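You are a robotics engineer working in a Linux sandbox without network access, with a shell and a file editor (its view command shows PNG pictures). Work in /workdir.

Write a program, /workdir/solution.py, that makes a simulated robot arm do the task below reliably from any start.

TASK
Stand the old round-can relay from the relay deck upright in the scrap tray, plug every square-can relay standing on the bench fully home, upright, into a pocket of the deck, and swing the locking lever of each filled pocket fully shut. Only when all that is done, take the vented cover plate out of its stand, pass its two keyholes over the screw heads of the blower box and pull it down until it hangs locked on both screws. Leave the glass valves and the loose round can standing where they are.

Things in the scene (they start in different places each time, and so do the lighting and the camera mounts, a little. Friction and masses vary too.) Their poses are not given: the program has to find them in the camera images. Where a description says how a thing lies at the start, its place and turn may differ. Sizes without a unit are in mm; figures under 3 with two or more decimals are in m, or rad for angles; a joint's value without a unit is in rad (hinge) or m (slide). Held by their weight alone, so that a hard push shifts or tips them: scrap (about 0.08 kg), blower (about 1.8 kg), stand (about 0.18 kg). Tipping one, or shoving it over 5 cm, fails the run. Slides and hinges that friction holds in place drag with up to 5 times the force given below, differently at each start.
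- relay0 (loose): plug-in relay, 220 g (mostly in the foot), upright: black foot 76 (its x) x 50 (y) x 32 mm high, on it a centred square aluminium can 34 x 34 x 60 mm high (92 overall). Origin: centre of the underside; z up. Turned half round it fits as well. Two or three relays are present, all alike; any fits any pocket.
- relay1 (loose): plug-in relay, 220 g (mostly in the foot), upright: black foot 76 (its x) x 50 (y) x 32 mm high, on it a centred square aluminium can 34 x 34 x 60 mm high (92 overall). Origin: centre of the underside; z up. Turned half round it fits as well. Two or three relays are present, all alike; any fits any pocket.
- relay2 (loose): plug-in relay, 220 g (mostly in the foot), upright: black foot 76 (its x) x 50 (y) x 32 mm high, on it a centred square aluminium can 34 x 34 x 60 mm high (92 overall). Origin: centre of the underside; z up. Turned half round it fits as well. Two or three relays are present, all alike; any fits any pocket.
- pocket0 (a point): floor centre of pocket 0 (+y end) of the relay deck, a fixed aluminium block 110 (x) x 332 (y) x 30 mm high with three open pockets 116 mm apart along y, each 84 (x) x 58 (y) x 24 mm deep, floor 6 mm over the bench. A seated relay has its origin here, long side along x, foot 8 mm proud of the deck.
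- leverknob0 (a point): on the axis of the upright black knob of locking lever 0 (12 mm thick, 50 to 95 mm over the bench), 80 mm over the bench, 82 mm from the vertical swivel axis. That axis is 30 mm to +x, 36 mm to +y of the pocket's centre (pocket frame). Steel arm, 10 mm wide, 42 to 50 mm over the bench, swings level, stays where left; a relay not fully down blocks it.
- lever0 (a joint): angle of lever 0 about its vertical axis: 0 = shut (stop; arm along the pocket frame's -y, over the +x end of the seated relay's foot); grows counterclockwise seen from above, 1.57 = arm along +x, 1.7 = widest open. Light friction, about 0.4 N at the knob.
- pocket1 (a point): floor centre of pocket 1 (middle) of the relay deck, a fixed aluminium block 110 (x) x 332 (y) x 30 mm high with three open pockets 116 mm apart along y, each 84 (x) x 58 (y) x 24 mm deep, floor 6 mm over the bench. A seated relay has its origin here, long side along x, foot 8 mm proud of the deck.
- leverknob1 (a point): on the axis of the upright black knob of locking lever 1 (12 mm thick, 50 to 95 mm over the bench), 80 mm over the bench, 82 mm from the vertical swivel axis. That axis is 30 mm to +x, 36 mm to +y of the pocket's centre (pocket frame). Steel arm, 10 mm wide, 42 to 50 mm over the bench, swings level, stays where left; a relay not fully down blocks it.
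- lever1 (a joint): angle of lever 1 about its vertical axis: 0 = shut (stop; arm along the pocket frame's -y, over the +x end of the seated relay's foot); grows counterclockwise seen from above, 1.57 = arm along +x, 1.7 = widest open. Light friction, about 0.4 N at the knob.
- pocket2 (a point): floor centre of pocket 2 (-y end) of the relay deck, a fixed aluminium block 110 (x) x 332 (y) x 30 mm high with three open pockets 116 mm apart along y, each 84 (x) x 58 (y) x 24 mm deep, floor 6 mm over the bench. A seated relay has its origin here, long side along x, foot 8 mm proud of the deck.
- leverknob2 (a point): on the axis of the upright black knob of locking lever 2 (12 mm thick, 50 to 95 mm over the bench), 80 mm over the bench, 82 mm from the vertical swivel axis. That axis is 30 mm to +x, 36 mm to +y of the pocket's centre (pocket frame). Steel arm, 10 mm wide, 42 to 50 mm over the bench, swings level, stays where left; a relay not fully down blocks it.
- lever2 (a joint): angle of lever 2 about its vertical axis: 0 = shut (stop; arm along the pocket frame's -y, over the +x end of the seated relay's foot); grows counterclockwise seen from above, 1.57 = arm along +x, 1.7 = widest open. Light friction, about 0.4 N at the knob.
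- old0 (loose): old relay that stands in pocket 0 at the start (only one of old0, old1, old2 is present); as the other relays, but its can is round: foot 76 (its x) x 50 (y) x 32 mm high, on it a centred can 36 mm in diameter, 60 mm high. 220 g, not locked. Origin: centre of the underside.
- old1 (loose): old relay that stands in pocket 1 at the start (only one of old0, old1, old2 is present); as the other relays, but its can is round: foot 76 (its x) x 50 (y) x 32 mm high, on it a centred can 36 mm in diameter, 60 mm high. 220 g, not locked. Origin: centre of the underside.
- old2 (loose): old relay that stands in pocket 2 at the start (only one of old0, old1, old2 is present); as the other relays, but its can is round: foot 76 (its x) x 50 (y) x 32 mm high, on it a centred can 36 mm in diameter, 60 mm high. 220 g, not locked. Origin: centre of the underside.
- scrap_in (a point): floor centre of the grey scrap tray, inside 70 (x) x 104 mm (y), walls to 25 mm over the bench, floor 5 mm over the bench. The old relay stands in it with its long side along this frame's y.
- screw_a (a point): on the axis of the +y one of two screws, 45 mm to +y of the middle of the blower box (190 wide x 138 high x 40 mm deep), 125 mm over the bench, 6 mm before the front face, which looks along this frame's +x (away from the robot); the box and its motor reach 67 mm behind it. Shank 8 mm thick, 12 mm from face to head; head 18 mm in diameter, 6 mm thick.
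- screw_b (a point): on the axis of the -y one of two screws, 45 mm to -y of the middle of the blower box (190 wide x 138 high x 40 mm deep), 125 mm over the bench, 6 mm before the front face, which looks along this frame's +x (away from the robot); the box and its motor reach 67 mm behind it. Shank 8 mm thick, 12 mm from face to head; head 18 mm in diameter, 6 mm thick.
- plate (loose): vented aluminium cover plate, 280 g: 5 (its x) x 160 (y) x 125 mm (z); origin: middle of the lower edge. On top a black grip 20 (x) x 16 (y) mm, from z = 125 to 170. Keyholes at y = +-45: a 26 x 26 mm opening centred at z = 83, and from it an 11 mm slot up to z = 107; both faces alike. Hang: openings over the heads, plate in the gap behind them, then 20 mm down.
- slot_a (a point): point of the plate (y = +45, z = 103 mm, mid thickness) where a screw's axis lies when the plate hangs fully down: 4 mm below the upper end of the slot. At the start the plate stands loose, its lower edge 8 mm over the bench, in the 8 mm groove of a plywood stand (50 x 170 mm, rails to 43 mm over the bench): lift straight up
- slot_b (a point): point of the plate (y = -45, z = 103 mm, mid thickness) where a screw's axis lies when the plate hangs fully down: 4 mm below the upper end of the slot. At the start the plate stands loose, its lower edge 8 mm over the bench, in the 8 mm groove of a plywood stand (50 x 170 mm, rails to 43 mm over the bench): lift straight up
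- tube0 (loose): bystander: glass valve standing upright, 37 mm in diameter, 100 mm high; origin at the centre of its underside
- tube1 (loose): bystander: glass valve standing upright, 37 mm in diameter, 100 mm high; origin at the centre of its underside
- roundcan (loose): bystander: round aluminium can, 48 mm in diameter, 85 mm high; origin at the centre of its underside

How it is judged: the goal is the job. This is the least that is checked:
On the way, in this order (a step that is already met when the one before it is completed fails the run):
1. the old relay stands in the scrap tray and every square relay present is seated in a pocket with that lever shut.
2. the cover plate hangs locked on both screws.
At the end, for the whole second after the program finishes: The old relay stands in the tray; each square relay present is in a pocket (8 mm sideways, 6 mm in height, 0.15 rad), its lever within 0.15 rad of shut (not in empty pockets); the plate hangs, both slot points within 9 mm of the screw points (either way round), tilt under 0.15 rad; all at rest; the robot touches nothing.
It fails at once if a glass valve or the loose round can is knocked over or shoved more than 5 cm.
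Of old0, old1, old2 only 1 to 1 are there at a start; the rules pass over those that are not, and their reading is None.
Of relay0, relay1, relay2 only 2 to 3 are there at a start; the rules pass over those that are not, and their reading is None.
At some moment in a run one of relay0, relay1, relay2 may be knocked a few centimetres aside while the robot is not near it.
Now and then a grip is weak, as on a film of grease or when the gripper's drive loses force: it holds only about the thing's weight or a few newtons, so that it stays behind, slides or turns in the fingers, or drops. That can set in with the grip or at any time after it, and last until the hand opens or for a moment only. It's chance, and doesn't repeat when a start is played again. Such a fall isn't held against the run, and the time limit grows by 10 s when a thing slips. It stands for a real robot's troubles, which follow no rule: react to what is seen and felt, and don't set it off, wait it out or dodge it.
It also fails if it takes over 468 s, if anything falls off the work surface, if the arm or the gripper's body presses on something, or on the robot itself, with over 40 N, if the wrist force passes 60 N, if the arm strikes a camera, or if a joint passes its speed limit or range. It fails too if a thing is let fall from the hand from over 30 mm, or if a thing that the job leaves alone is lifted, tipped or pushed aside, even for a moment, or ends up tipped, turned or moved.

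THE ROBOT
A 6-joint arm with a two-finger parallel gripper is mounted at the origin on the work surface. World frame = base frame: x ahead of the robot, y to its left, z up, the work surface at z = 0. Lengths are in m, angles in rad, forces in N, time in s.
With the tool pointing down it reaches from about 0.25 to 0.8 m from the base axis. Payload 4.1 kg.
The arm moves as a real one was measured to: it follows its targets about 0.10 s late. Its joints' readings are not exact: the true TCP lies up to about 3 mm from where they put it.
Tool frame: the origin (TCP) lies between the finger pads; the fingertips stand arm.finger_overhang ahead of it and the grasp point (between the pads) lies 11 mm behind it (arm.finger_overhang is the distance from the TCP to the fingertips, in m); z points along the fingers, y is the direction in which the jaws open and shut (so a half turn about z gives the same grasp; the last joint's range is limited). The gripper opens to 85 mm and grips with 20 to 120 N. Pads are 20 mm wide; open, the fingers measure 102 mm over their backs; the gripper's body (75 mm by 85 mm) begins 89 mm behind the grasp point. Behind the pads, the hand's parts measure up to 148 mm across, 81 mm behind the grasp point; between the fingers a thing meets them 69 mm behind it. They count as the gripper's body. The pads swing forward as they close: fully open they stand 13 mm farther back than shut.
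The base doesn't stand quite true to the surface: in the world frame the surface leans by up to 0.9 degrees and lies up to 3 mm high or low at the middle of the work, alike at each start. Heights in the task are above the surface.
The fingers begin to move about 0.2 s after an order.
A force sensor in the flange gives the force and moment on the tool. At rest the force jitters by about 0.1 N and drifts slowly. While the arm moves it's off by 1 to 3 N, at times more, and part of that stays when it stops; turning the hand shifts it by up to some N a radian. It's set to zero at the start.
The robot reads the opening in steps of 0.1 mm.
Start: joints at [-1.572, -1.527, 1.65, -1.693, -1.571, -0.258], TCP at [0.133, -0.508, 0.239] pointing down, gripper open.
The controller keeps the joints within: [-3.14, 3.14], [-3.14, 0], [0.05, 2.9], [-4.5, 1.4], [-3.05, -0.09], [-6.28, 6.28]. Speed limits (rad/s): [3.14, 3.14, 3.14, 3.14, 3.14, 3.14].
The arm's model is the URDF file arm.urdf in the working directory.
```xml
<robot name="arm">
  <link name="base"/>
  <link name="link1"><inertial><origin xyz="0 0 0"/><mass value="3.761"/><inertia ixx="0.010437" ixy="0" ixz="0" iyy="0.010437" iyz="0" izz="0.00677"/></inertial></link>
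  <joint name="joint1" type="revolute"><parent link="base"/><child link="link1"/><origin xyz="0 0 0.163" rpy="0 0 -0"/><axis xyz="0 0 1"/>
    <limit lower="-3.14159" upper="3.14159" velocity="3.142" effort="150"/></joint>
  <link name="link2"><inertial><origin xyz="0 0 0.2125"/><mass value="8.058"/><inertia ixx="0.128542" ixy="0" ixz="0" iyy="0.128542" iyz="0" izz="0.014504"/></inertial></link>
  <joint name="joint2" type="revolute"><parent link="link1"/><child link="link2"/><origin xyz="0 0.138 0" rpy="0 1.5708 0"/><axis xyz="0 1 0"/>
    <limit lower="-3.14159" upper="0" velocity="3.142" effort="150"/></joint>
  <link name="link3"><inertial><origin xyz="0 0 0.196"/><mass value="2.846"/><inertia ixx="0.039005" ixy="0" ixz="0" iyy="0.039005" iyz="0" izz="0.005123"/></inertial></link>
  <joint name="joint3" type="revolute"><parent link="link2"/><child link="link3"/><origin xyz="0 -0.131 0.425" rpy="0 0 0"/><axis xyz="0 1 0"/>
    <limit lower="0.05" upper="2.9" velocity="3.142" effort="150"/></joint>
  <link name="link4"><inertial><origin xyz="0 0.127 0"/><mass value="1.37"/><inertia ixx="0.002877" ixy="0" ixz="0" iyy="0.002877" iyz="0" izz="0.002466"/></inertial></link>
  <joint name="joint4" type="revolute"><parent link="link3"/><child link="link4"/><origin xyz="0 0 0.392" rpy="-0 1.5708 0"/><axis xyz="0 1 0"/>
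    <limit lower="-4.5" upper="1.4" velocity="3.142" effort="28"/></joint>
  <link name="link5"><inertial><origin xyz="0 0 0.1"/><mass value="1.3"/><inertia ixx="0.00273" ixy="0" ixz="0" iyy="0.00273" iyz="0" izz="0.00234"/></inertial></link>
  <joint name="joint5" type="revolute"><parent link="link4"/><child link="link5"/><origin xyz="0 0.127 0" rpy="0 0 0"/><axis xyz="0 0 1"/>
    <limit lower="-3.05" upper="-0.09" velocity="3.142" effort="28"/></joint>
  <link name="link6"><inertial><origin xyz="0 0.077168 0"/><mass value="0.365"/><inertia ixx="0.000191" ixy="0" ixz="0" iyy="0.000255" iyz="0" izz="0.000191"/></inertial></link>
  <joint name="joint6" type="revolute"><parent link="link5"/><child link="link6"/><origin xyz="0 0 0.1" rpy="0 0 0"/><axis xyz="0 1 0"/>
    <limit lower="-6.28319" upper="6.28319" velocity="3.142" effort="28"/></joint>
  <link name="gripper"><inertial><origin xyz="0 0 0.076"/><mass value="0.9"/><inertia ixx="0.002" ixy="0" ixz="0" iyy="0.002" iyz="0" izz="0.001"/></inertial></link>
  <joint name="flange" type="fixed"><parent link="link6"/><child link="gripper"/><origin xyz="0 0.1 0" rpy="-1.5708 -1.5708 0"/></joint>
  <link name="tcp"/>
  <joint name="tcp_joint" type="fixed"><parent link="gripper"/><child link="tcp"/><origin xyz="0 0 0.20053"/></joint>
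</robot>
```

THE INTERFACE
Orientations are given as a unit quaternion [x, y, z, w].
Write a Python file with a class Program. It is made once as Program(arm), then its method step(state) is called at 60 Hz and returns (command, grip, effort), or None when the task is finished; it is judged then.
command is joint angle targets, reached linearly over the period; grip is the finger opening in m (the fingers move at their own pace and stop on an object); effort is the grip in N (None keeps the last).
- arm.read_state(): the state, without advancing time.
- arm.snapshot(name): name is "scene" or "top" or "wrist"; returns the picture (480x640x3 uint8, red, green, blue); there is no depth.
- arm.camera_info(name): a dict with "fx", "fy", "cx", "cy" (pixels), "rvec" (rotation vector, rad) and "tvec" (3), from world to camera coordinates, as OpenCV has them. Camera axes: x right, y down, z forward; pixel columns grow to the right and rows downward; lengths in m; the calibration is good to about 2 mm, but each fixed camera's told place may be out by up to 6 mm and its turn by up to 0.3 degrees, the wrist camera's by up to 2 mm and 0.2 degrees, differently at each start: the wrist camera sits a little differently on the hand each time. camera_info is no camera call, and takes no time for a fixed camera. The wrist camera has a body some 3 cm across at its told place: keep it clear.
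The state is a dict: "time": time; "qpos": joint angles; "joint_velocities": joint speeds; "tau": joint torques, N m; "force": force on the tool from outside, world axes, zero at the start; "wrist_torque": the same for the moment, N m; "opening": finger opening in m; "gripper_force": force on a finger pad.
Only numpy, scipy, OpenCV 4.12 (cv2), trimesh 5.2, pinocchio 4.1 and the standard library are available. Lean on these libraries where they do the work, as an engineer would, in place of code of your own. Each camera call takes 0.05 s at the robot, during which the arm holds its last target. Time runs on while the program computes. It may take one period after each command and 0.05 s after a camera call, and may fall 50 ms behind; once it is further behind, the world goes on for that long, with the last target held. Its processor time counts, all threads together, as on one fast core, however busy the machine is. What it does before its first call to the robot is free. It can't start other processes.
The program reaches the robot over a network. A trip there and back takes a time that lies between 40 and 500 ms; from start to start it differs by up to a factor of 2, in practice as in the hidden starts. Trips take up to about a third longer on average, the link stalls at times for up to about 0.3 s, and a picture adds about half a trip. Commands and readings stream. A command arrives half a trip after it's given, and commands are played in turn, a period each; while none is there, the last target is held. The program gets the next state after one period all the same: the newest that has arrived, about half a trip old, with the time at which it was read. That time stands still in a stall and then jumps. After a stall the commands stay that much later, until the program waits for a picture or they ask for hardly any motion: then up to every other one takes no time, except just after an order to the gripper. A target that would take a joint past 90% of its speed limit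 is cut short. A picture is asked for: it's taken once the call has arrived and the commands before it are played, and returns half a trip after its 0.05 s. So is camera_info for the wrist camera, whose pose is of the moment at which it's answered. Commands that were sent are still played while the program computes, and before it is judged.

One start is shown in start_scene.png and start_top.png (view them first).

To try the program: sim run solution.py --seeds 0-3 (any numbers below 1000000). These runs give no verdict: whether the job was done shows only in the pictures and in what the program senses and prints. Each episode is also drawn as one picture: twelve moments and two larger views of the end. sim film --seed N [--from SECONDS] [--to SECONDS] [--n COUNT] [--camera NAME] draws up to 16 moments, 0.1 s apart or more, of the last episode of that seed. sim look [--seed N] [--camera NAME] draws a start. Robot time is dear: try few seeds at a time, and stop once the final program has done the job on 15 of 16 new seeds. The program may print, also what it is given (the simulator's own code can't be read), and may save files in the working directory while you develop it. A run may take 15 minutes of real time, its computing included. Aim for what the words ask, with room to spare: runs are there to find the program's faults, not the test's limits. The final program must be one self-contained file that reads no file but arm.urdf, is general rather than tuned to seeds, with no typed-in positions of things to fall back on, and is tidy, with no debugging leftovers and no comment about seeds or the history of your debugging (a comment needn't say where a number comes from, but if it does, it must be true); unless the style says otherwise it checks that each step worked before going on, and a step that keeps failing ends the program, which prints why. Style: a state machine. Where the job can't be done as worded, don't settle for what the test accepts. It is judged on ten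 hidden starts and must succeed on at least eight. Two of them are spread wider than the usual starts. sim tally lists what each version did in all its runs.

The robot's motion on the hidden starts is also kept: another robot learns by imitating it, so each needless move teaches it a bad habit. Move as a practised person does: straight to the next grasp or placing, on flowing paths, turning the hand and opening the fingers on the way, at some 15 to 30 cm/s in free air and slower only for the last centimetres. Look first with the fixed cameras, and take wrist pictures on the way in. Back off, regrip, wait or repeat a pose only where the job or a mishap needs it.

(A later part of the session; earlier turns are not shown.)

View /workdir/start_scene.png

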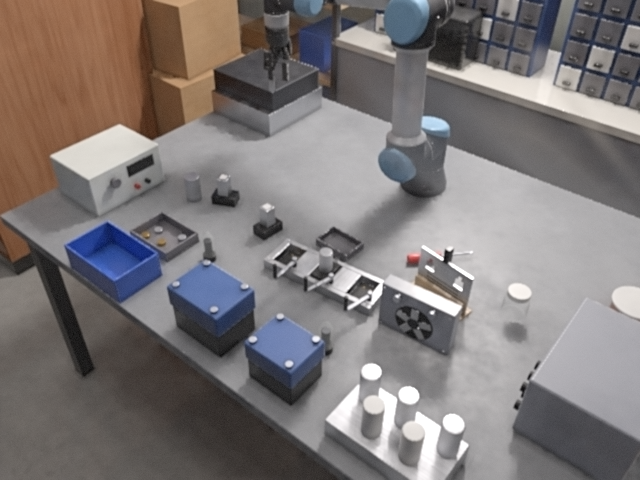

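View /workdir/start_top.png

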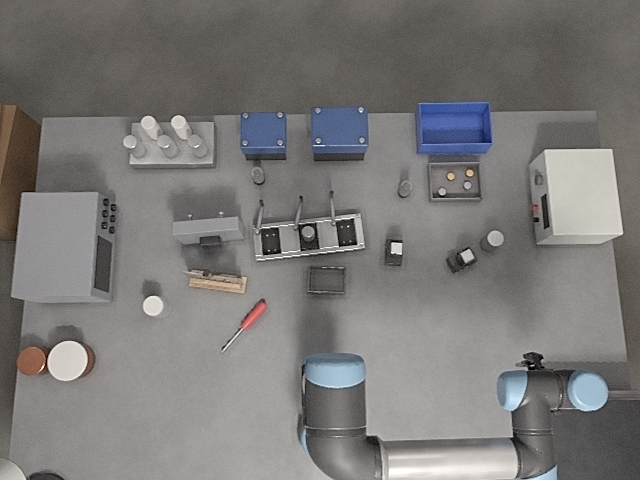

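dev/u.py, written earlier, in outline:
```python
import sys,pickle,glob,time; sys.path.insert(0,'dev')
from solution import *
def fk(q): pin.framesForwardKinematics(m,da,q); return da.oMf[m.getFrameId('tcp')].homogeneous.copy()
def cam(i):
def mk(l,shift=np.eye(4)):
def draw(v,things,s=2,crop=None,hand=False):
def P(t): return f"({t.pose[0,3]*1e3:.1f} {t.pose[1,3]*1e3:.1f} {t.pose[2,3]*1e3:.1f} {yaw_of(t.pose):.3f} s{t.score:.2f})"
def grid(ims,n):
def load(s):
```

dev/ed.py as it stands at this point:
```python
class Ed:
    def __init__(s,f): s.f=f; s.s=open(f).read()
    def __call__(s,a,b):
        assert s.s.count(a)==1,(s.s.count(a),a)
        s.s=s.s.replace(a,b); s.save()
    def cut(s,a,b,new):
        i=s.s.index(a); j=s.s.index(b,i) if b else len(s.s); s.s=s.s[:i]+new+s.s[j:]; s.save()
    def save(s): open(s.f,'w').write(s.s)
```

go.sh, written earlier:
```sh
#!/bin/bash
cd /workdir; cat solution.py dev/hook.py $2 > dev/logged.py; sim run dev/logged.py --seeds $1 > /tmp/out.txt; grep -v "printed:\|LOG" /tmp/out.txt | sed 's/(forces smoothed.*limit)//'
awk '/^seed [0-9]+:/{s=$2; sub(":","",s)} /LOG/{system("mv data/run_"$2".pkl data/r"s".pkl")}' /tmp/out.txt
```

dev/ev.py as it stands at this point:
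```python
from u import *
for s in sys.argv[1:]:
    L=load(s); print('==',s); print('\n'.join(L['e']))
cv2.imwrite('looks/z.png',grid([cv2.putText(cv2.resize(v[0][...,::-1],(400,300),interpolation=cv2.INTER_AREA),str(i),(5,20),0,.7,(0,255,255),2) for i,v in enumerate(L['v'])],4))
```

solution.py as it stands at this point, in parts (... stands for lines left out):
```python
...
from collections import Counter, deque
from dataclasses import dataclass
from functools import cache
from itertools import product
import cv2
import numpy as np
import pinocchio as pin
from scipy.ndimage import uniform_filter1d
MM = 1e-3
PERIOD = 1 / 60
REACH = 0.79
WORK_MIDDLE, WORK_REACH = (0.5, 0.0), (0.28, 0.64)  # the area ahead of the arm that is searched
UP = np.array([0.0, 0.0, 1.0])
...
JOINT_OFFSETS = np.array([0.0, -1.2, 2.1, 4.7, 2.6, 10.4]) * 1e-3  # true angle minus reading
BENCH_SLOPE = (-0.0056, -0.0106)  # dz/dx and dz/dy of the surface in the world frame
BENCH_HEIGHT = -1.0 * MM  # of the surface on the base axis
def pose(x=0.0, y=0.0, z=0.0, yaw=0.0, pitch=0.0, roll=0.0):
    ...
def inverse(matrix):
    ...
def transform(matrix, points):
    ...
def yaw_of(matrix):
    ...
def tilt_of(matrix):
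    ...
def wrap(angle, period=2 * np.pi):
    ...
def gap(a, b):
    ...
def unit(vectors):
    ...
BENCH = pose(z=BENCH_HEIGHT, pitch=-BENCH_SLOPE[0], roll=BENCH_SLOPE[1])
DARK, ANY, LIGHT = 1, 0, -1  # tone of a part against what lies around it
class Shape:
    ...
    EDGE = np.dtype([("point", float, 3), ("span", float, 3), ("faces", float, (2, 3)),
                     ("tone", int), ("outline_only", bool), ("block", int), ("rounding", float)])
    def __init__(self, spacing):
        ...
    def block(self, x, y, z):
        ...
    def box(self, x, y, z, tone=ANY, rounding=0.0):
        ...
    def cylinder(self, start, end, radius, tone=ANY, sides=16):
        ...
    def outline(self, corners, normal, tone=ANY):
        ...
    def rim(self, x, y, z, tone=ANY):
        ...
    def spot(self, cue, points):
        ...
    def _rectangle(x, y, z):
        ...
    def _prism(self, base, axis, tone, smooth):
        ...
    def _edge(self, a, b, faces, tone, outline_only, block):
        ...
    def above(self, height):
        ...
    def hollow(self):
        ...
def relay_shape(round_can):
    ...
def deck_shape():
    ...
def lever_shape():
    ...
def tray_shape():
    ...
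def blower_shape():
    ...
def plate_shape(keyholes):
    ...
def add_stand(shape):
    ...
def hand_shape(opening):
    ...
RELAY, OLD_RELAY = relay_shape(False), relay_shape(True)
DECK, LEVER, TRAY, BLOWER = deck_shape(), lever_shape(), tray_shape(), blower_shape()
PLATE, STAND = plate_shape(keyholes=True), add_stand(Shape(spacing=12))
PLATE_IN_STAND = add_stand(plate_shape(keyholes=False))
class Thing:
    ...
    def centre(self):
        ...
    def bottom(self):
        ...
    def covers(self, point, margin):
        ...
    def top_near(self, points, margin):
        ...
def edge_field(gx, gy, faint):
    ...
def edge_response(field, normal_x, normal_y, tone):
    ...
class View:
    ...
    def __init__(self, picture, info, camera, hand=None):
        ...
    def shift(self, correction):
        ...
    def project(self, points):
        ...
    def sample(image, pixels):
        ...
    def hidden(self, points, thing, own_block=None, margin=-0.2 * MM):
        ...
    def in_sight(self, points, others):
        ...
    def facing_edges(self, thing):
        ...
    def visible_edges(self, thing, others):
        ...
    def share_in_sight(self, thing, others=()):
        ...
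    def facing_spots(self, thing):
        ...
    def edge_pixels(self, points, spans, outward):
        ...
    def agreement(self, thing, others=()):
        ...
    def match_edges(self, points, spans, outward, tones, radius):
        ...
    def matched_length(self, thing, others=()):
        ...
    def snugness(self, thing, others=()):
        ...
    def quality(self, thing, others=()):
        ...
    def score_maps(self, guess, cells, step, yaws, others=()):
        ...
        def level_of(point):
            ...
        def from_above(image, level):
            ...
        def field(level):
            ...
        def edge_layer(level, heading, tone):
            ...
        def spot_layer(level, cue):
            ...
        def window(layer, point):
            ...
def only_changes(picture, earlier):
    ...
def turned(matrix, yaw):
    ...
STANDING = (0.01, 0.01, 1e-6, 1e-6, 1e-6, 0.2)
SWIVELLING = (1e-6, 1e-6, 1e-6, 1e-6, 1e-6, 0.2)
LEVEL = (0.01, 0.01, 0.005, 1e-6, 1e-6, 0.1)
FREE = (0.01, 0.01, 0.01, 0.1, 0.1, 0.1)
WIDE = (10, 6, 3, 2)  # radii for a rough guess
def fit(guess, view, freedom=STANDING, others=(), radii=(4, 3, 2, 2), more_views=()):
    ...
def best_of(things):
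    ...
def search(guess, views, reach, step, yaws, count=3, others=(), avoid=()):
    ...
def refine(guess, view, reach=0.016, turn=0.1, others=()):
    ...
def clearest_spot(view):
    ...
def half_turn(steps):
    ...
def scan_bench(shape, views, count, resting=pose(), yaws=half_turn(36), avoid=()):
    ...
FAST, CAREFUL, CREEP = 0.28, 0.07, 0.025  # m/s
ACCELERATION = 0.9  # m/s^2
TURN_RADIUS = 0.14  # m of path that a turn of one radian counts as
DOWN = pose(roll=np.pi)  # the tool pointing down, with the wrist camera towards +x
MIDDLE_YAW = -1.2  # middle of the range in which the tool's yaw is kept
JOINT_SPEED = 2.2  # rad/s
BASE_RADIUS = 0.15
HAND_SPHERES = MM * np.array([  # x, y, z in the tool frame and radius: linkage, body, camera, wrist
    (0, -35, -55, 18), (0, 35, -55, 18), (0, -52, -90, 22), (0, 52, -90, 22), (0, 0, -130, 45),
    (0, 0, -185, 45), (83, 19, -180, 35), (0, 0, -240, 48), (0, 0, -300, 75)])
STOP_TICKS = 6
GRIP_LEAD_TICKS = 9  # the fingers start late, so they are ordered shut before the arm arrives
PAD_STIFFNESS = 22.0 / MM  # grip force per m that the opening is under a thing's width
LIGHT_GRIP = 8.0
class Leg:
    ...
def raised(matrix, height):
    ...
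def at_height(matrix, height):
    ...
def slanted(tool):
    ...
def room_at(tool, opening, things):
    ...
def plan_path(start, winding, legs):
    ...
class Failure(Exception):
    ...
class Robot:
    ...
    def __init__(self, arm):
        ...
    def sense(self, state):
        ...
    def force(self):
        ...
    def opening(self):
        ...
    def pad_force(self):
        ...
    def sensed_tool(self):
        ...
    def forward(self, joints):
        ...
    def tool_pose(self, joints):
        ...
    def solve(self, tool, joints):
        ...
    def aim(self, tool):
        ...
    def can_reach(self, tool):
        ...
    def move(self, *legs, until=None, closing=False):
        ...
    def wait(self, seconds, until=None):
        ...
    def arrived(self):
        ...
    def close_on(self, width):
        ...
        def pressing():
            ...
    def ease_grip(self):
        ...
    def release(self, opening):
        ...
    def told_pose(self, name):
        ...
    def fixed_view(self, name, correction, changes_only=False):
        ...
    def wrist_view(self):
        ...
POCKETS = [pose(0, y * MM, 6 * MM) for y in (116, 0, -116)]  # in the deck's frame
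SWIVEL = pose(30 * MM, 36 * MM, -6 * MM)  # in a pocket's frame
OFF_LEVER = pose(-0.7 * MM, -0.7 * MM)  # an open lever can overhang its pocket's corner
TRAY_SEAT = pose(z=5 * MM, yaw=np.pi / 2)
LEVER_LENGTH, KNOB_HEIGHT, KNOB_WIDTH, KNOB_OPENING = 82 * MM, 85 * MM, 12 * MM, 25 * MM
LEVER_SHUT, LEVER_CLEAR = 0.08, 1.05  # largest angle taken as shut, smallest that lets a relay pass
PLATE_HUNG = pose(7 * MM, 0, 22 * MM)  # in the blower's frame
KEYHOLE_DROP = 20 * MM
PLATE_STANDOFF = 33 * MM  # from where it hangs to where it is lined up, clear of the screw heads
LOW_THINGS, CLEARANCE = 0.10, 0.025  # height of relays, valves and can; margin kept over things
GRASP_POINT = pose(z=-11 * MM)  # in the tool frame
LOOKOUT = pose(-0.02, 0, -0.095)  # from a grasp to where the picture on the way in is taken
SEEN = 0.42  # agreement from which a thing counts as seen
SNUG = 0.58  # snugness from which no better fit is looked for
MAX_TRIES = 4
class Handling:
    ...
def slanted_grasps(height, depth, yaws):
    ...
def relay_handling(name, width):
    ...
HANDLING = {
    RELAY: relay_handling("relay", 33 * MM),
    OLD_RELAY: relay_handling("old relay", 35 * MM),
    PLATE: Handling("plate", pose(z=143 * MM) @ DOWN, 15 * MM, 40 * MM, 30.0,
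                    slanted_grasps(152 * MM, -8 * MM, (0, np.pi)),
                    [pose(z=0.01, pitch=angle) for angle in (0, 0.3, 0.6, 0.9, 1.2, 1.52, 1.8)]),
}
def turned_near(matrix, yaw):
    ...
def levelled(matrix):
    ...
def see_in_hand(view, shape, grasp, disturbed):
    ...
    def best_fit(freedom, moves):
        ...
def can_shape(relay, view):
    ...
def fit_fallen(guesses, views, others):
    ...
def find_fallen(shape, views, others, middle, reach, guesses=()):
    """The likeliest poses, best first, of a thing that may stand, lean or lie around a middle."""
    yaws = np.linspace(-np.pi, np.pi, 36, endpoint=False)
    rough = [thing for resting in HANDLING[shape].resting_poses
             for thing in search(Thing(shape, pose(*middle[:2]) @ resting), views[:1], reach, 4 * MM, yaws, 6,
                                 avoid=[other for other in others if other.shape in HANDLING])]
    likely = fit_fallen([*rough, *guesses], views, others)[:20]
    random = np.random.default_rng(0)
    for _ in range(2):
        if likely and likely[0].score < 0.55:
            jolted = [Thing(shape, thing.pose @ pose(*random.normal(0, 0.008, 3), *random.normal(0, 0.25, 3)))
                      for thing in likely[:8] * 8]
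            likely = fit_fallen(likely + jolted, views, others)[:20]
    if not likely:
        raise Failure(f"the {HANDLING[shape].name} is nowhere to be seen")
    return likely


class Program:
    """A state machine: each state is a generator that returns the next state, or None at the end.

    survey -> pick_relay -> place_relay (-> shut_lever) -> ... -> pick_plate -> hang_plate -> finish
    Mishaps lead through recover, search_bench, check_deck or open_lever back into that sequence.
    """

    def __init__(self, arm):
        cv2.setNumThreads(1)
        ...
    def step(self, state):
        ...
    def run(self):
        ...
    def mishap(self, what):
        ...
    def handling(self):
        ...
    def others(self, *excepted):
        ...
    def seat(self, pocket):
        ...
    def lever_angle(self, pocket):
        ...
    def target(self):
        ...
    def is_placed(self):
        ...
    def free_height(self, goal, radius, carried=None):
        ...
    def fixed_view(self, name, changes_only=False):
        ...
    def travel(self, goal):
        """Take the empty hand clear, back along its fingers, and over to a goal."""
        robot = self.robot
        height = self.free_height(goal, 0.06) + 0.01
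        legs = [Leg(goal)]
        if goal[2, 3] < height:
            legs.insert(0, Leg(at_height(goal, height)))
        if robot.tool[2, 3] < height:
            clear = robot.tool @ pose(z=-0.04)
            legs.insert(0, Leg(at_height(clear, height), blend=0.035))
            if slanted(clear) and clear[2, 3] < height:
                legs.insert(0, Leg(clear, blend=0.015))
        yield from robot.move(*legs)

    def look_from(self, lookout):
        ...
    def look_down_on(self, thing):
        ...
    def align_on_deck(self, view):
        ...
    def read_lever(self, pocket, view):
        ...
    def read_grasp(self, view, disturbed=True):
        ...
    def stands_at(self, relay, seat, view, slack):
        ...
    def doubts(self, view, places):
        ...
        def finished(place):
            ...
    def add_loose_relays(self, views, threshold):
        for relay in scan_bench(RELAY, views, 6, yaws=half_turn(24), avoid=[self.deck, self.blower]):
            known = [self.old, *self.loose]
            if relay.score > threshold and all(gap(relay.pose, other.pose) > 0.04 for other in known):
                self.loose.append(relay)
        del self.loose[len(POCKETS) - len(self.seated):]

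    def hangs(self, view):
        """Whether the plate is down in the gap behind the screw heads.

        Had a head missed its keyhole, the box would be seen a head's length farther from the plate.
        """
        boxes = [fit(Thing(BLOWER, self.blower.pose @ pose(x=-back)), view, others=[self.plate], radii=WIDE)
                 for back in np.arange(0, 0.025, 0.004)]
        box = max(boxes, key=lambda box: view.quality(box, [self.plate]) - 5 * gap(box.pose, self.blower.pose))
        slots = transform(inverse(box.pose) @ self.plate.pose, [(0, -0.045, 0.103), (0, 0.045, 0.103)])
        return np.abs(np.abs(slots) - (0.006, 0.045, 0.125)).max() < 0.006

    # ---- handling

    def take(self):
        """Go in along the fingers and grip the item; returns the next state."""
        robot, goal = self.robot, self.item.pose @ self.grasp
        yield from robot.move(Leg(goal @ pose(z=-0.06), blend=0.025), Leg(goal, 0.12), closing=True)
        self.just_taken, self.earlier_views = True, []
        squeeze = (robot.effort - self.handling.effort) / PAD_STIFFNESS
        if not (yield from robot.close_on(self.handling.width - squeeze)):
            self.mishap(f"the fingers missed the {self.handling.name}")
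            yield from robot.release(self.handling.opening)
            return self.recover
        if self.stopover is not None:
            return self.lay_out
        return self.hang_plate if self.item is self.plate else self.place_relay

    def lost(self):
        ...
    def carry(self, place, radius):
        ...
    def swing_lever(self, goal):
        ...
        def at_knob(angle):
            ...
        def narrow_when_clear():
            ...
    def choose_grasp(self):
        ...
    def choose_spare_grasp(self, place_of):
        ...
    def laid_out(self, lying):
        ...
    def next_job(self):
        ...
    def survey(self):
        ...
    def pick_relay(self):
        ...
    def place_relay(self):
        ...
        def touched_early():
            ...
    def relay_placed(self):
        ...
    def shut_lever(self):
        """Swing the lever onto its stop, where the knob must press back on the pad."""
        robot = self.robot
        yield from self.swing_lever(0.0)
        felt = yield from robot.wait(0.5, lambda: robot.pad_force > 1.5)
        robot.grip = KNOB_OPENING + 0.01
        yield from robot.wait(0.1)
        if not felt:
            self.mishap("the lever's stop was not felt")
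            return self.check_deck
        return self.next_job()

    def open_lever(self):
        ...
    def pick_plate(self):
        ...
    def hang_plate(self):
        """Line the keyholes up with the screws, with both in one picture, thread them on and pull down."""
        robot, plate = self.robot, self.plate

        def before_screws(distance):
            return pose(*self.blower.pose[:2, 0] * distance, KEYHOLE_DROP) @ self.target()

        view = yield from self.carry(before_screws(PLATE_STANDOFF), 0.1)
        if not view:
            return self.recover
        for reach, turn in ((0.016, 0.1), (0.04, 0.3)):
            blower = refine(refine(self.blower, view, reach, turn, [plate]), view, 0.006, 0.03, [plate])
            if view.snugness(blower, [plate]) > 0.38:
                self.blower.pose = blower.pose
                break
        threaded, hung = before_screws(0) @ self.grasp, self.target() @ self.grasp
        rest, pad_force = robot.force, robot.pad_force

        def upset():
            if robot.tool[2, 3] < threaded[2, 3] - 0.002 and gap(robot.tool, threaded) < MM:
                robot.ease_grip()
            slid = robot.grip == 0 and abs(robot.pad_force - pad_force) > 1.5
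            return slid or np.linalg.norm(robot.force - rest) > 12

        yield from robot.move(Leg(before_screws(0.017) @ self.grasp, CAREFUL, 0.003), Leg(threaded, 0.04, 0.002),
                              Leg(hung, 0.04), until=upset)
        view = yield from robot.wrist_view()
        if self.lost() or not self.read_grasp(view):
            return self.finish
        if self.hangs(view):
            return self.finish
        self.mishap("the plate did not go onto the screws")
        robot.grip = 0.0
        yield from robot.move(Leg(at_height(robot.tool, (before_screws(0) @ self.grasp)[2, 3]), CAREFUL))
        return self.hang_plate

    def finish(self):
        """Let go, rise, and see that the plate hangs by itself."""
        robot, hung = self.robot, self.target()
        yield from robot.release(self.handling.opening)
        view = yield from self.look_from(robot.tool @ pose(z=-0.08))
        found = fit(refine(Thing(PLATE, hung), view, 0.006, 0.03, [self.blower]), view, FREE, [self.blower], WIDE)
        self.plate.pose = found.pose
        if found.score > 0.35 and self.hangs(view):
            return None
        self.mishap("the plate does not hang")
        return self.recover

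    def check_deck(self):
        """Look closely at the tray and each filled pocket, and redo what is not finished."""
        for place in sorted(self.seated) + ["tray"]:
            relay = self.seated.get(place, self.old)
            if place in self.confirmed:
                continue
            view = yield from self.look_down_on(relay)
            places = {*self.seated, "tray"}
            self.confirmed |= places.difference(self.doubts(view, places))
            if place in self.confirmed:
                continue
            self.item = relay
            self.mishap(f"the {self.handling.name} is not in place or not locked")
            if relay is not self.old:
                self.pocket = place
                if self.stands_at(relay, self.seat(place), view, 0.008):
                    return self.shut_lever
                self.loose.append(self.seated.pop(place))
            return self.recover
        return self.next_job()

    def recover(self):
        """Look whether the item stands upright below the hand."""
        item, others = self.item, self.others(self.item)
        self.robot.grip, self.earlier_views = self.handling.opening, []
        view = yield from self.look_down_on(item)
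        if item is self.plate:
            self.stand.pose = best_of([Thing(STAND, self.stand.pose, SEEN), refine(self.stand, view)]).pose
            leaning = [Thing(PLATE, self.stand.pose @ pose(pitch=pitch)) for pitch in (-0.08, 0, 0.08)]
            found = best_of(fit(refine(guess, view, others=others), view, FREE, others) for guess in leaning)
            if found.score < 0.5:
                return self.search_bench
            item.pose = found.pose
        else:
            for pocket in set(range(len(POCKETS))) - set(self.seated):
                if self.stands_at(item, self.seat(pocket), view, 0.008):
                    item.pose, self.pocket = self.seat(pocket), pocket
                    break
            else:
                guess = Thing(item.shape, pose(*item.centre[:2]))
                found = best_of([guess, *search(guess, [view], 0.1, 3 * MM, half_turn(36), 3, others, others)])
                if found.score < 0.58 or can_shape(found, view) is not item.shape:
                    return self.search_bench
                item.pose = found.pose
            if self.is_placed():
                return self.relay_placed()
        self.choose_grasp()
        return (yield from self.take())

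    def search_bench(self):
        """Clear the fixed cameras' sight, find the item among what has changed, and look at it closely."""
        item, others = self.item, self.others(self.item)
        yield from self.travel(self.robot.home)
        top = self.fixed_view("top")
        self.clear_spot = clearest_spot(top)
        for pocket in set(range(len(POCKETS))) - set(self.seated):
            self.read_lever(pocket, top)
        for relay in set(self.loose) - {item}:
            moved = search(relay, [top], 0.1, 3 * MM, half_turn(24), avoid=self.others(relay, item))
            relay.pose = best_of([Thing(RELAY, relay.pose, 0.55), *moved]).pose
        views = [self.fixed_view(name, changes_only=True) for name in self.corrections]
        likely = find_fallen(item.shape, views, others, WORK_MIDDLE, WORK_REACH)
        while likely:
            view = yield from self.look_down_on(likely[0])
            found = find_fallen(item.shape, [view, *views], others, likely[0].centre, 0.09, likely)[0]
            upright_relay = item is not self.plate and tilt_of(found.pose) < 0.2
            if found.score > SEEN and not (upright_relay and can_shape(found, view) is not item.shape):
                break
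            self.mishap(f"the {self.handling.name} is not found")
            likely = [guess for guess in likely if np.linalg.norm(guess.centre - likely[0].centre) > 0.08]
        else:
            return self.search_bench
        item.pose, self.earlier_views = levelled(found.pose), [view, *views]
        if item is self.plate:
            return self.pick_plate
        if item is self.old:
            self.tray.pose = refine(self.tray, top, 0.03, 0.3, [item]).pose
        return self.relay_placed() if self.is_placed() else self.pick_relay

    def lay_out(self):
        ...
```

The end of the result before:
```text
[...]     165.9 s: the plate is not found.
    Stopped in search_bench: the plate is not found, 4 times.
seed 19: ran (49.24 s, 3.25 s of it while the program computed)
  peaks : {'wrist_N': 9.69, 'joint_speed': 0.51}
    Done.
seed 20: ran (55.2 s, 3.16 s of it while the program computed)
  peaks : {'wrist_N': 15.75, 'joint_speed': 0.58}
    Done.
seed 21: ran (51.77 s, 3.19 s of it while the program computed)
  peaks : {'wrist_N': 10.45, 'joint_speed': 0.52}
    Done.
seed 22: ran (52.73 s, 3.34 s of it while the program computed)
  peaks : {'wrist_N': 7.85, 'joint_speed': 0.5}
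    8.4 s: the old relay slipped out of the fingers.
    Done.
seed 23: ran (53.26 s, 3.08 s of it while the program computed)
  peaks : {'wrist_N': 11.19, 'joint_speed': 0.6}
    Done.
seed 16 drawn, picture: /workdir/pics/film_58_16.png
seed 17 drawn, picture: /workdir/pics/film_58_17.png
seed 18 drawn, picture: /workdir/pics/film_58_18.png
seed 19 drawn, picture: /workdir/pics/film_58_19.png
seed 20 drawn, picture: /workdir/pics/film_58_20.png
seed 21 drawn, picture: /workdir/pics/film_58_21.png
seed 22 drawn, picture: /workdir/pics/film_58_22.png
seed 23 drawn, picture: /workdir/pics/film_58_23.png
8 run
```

```bash
cd /workdir; for s in 16 17 19 20 21 22 23; do python3 dev/ev.py $s | sed -n '/hang_plate/,$p' | grep -v view| sed 's/ r-\?0.000 p-\?0.000//' | grep "PLATE\|BLOW" | cut -c4- | tr '\n' ';' | sed 's/refine //g;s/moved//g'; echo; done; python3 dev/ev.py 18 | sed -n '/hang_plate/,$p' | head -32; python3 - <<'E'
import sys; sys.path.insert(0,'dev')
from u import *
L=load(18); cv2.imwrite('looks/z.png',grid([L['v'][k][0][...,::-1] for k in (10,11,12,13,17,18)],3))
E
```

View /workdir/looks/z.png

```text
inhand 0 PLATE(0.6 -0.3 0.6 y-0.002 s0.74);BLOWER(560.9 223.9 0.0 y-0.635 s0.41)  0.9 snug 0.55;BLOWER(560.9 223.9 0.0 y-0.635 s0.41)  0.0 snug 0.55;inhand 1 PLATE(0.0 -0.2 0.2 y0.000 s0.65);PLATE(566.0 219.9 22.0 y-0.634 s0.63)  0.6 snug 0.69;
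inhand 0 PLATE(0.4 -0.2 0.9 y-0.002 s0.75);BLOWER(556.8 326.3 0.0 y0.128 s0.47)  0.9 snug 0.49;BLOWER(556.8 326.3 0.0 y0.128 s0.47)  0.0 snug 0.49;inhand 1 PLATE(0.3 0.2 1.0 y-0.002 s0.73);PLATE(563.3 326.9 22.0 y0.125 s0.64)  0.5 snug 0.80;
inhand 0 PLATE(-0.3 -0.4 0.0 y-0.004 s0.76);BLOWER(459.7 467.2 -0.0 y0.628 s0.50)  1.2 snug 0.52;BLOWER(459.7 467.2 -0.0 y0.628 s0.49)  0.0 snug 0.55;inhand 1 PLATE(0.3 0.0 0.9 y0.001 s0.75);PLATE(465.3 471.1 22.0 y0.627 s0.59)  0.2 snug 0.81;
inhand 0 PLATE(0.4 -0.1 0.2 y-0.001 s0.75);BLOWER(473.4 266.0 0.0 y0.107 s0.47)  0.5 snug 0.56;BLOWER(473.4 266.0 0.0 y0.107 s0.47)  0.0 snug 0.56;inhand 1 PLATE(0.3 -0.1 1.3 y-0.001 s0.75);PLATE(480.0 266.6 22.0 y0.107 s0.62)  0.4 snug 0.76;
inhand 0 PLATE(0.1 -0.5 -0.0 y-0.001 s0.84);BLOWER(575.7 338.3 0.0 y0.044 s0.51)  0.5 snug 0.51;BLOWER(575.8 338.2 0.0 y0.044 s0.51)  0.0 snug 0.51;inhand 1 PLATE(0.2 0.0 0.5 y0.000 s0.76);PLATE(582.1 338.2 22.0 y0.042 s0.66)  0.7 snug 0.75;
inhand 0 PLATE(-0.5 -0.3 -1.5 y0.001 s0.71);BLOWER(473.3 465.8 0.0 y0.491 s0.35)  1.9 snug 0.33;BLOWER(473.2 466.1 0.0 y0.485 s0.30)  0.3 snug 0.35;BLOWER(473.3 465.8 0.0 y0.491 s0.35)  1.9 snug 0.33;BLOWER(473.2 466.1 0.0 y0.485 s0.30)  0.3 snug 0.35;inhand 1 PLATE(0.0 -0.1 0.5 y-0.000 s0.59);PLATE(477.8 467.8 22.0 y0.495 s0.62)  0.4 snug 0.63;
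inhand 0 PLATE(0.6 -0.6 1.3 y-0.003 s0.72);BLOWER(598.5 271.6 0.0 y0.373 s0.45)  0.6 snug 0.52;BLOWER(598.4 271.6 -0.0 y0.373 s0.45)  0.0 snug 0.52;inhand 1 PLATE(-0.5 -0.2 -0.2 y0.001 s0.66);PLATE(604.2 273.6 22.0 y0.374 s0.67)  1.0 snug 0.67;
45.28 hang_plate
  view 10 t=48.21 lag 0.42
   inhand 0 PLATE(0.5 -0.3 1.0 r-0.000 p-0.000 y-0.002 s0.73)
   refine BLOWER(592.1 303.8 0.0 r0.000 p-0.000 y0.410 s0.55) moved 1.2 snug 0.52
   refine BLOWER(592.1 303.8 0.0 r0.000 p-0.000 y0.410 s0.55) moved 0.0 snug 0.52
  view 11 t=50.59 lag 0.59
   inhand 1 PLATE(-0.1 0.1 0.9 r0.000 p0.000 y-0.002 s0.71)
49.81 finish
  view 12 t=52.67 lag 0.01
   refine PLATE(597.6 306.2 22.0 r0.000 p-0.000 y0.406 s0.48) moved 1.0 snug 0.64
  MISHAP the plate does not hang
51.80 recover
  view 13 t=54.25 lag 0.00
   refine STAND(445.5 254.9 8.0 r0.000 p0.000 y0.030 s0.72) moved 2.3 snug 0.52
   refine PLATE(446.3 252.1 8.1 r0.013 p-0.079 y-0.133 s0.13) moved 2.8 snug 0.12
   refine PLATE(451.9 256.5 8.0 r0.000 p0.000 y0.108 s0.05) moved 6.7 snug 0.14
   refine PLATE(458.6 242.7 2.8 r0.013 p0.080 y-0.016 s0.17) moved 17.8 snug 0.20
53.51 search_bench
  view 14 t=58.42 fixed
   lever 0 1.222 True
  view 15 t=58.42 fixed
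  view 16 t=58.42 fixed
   fallen PLATE(581.0 293.2 17.1 r-0.026 p0.181 y0.430 s0.45)
  view 17 t=75.36 lag 0.02
   fallen PLATE(611.3 311.7 21.2 r-0.010 p0.092 y-2.728 s0.46)
74.60 pick_plate
  view 18 t=92.98 lag 0.00
   refine BLOWER(591.6 304.2 0.0 r0.000 p-0.000 y0.414 s0.41) moved 0.6 snug 0.67
  MISHAP the plate is not where it was
92.23 recover
  view 19 t=94.34 lag 0.01
   refine STAND(444.4 254.8 8.0 r0.000 p0.000 y0.014 s0.76) moved 1.1 snug 0.52
```

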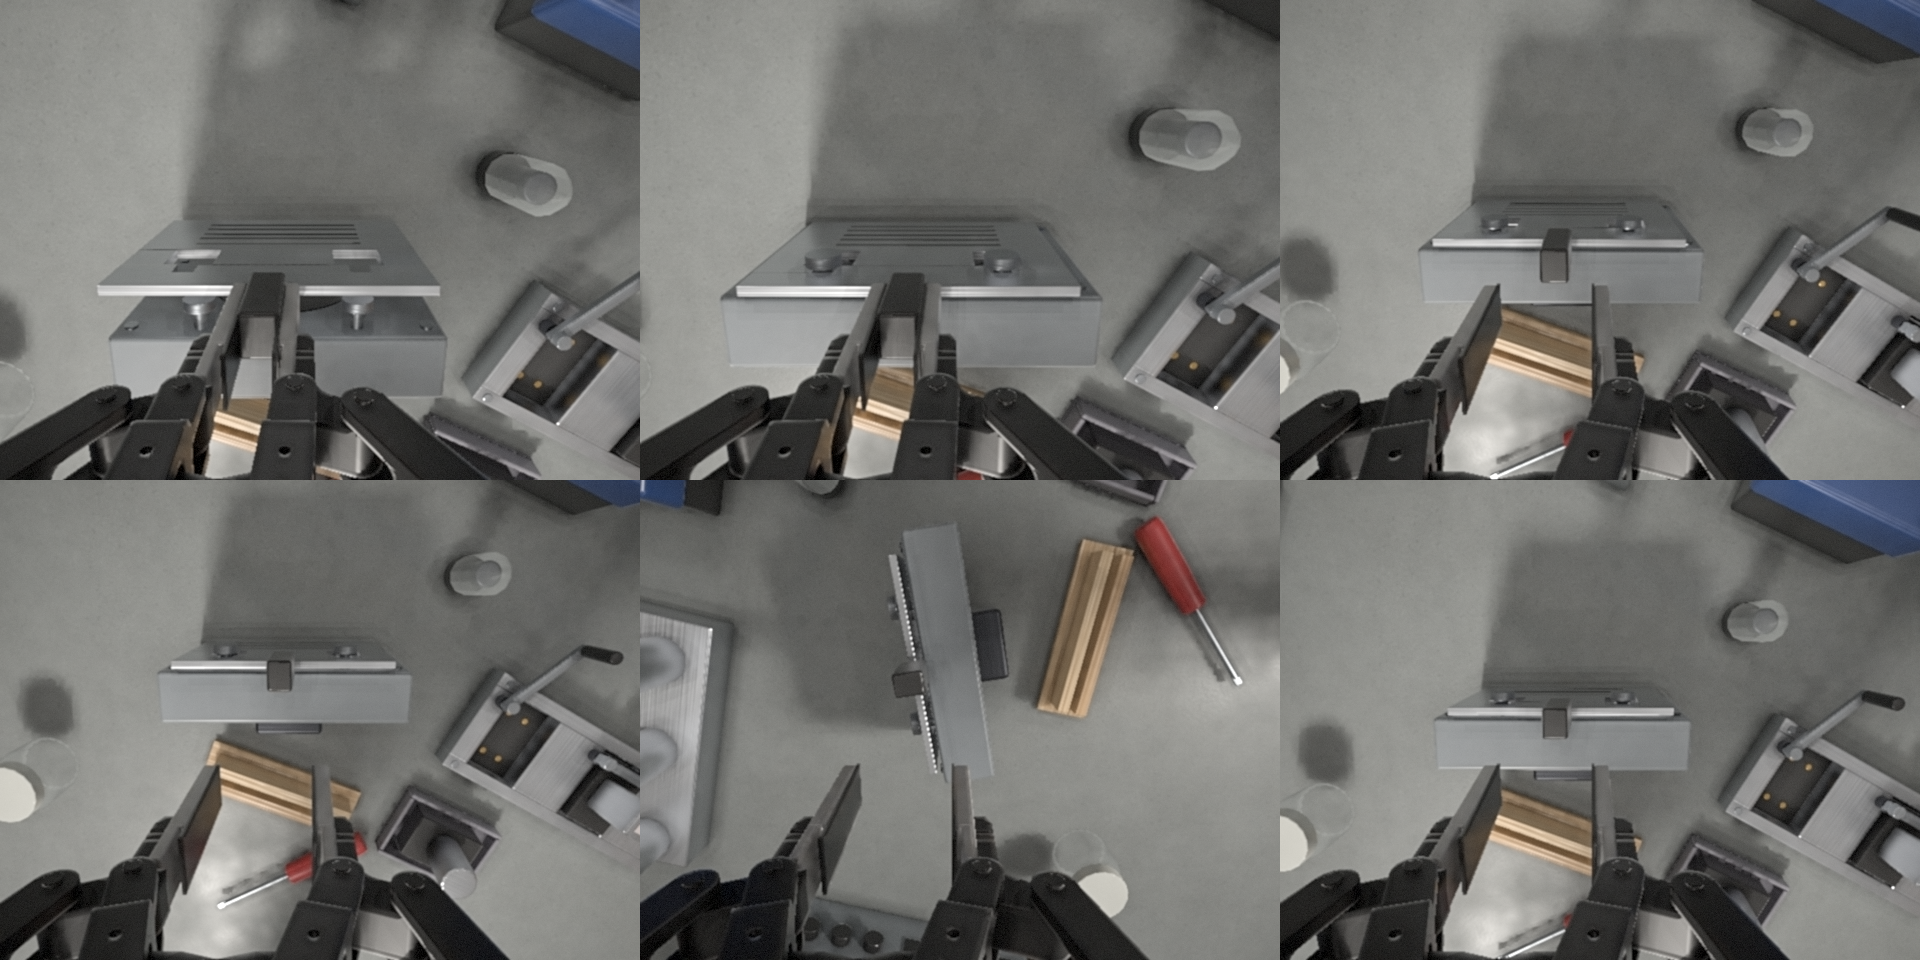

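```bash
cd /workdir; python3 - <<'E'
import sys; sys.path.insert(0,'dev')
from ed import Ed
R=Ed('solution.py')
R.cut("        robot, hung = self.robot, self.target()","\n    def check_deck",'''        robot = self.robot
        yield from robot.release(self.handling.opening)
        view = yield from self.look_from(robot.tool @ pose(z=-0.08))
        self.plate.pose = self.target()
        if self.hangs(view):
            return None
        self.mishap("the plate does not hang")
        return self.recover
''')
R("    def hangs(self, view):\n        \"\"\"Whether the plate is down","""    def hangs(self, view):
        \"\"\"Whether the plate, let go, is seen where only the screws can hold it.\"\"\"
        hung, behind = Thing(PLATE, self.target()), [self.blower]
        found = fit(refine(hung, view, 0.006, 0.03, behind), view, LEVEL, behind)
        return view.quality(found, behind) > 0.4 and np.linalg.norm(found.centre - hung.centre) < 0.007

    def is_threaded(self, view):
        \"\"\"Whether the held plate is down""")
R("        if self.hangs(view):\n            return self.finish","        if self.is_threaded(view):\n            return self.finish")
R("        if item is self.plate:\n            self.stand.pose","        if item is self.plate:\n            if self.hangs(view):\n                return None\n            self.stand.pose")
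R("for reach, turn in ((0.016, 0.1), (0.04, 0.3)):","for reach, turn, needed in ((0.012, 0.08, 0.3), (0.04, 0.3, 0.4)):");R("[plate]) > 0.38:\n                self","[plate]) > needed:\n                self")
E
cat > dev/inj2.py <<'E'
_I=dict(done=set(),t=None,n=0); _rng=np.random.default_rng(_tm.time_ns())
def _inject(s,st,r):
    if s._n in('place_relay','hang_plate') and id(s.item) not in _I['done']:
        _I['done'].add(id(s.item)); _I['n']=0; _I['w']=s.robot.opening+.003; _I['d']=int(_rng.integers(2,4))
        _I['t']=int(_rng.uniform(*(_PL if s._n=='hang_plate' else (40,190))))
        if s._n=='hang_plate' and _LONG: _I['d']=12
        print('inject',s._n,_I['t'],_I['d'])
    _I['n']+=1
    if _I['t'] and _I['t']<=_I['n']<_I['t']+_I['d'] and r[1]<_I['w']: return r[0],_I['w'],r[2]
    return r
E
(cat dev/inj2.py; echo "_PL=(110,210);_LONG=0") > /tmp/i.py; dev/go.sh 24-26 /tmp/i.py;  (cat dev/inj2.py; echo "_PL=(8,70);_LONG=1") > /tmp/i.py; dev/go.sh 27-29 /tmp/i.py
```

```text
seed 24: ran (57.58 s, 4.63 s of it while the program computed)
  peaks : {'wrist_N': 21.55, 'joint_speed': 0.55}
    inject place_relay 121 3
    12.2 s: the old relay came down early.
    inject place_relay 127 3
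    inject place_relay 63 2
    inject hang_plate 155 2
    48.6 s: the plate did not go onto the screws.
    Done.
seed 25: ran (80.68 s, 6.59 s of it while the program computed)
  peaks : {'wrist_N': 14.81, 'joint_speed': 0.55}
    inject place_relay 60 2
    inject place_relay 186 3
    inject place_relay 63 2
    37.3 s: the lever's stop was not felt.
    inject place_relay 168 3
    53.1 s: the relay came down early.
    inject hang_plate 140 2
    73.2 s: the plate did not go onto the screws.
    Done.
seed 26: ran (68.58 s, 5.06 s of it while the program computed)
  peaks : {'wrist_N': 25.87, 'joint_speed': 0.53}
    inject place_relay 186 3
    inject place_relay 66 2
    inject place_relay 84 3
    inject place_relay 97 3
    42.1 s: the relay slipped out of the fingers.
    inject hang_plate 166 2
    Done.
seed 24 drawn, picture: /workdir/pics/film_61_24.png
seed 25 drawn, picture: /workdir/pics/film_61_25.png
seed 26 drawn, picture: /workdir/pics/film_61_26.png
3 run
seed 27: ran (73.86 s, 11.88 s of it while the program computed)
  peaks : {'wrist_N': 9.29, 'joint_speed': 0.54}
    inject place_relay 185 2
    inject place_relay 162 3
    inject place_relay 95 2
    41.6 s: the deck cannot be seen to be finished.
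    inject hang_plate 44 12
    52.2 s: the plate slipped out of the fingers.
    Stopped in pick_plate: there is no room to grip the plate as it lies.
seed 28: ran (79.16 s, 11.28 s of it while the program computed)
  peaks : {'wrist_N': 11.6, 'joint_speed': 0.58}
    inject place_relay 168 2
    inject place_relay 168 2
    inject place_relay 173 3
    inject place_relay 113 2
    inject hang_plate 44 12
    57.8 s: the plate slipped out of the fingers.
    Stopped in pick_plate: there is no room to grip the plate as it lies.
seed 29: ran (72.85 s, 19.19 s of it while the program computed)
  peaks : {'wrist_N': 19.19, 'joint_speed': 0.57}
    inject place_relay 69 3
    inject place_relay 108 2
    inject place_relay 149 3
    32.2 s: the relay came down early.
    inject hang_plate 61 12
    45.1 s: the plate slipped out of the fingers.
    Stopped in pick_plate: there is no room to grip the plate as it lies.
seed 27 drawn, picture: /workdir/pics/film_64_27.png
seed 28 drawn, picture: /workdir/pics/film_64_28.png
seed 29 drawn, picture: /workdir/pics/film_64_29.png
3 run
```

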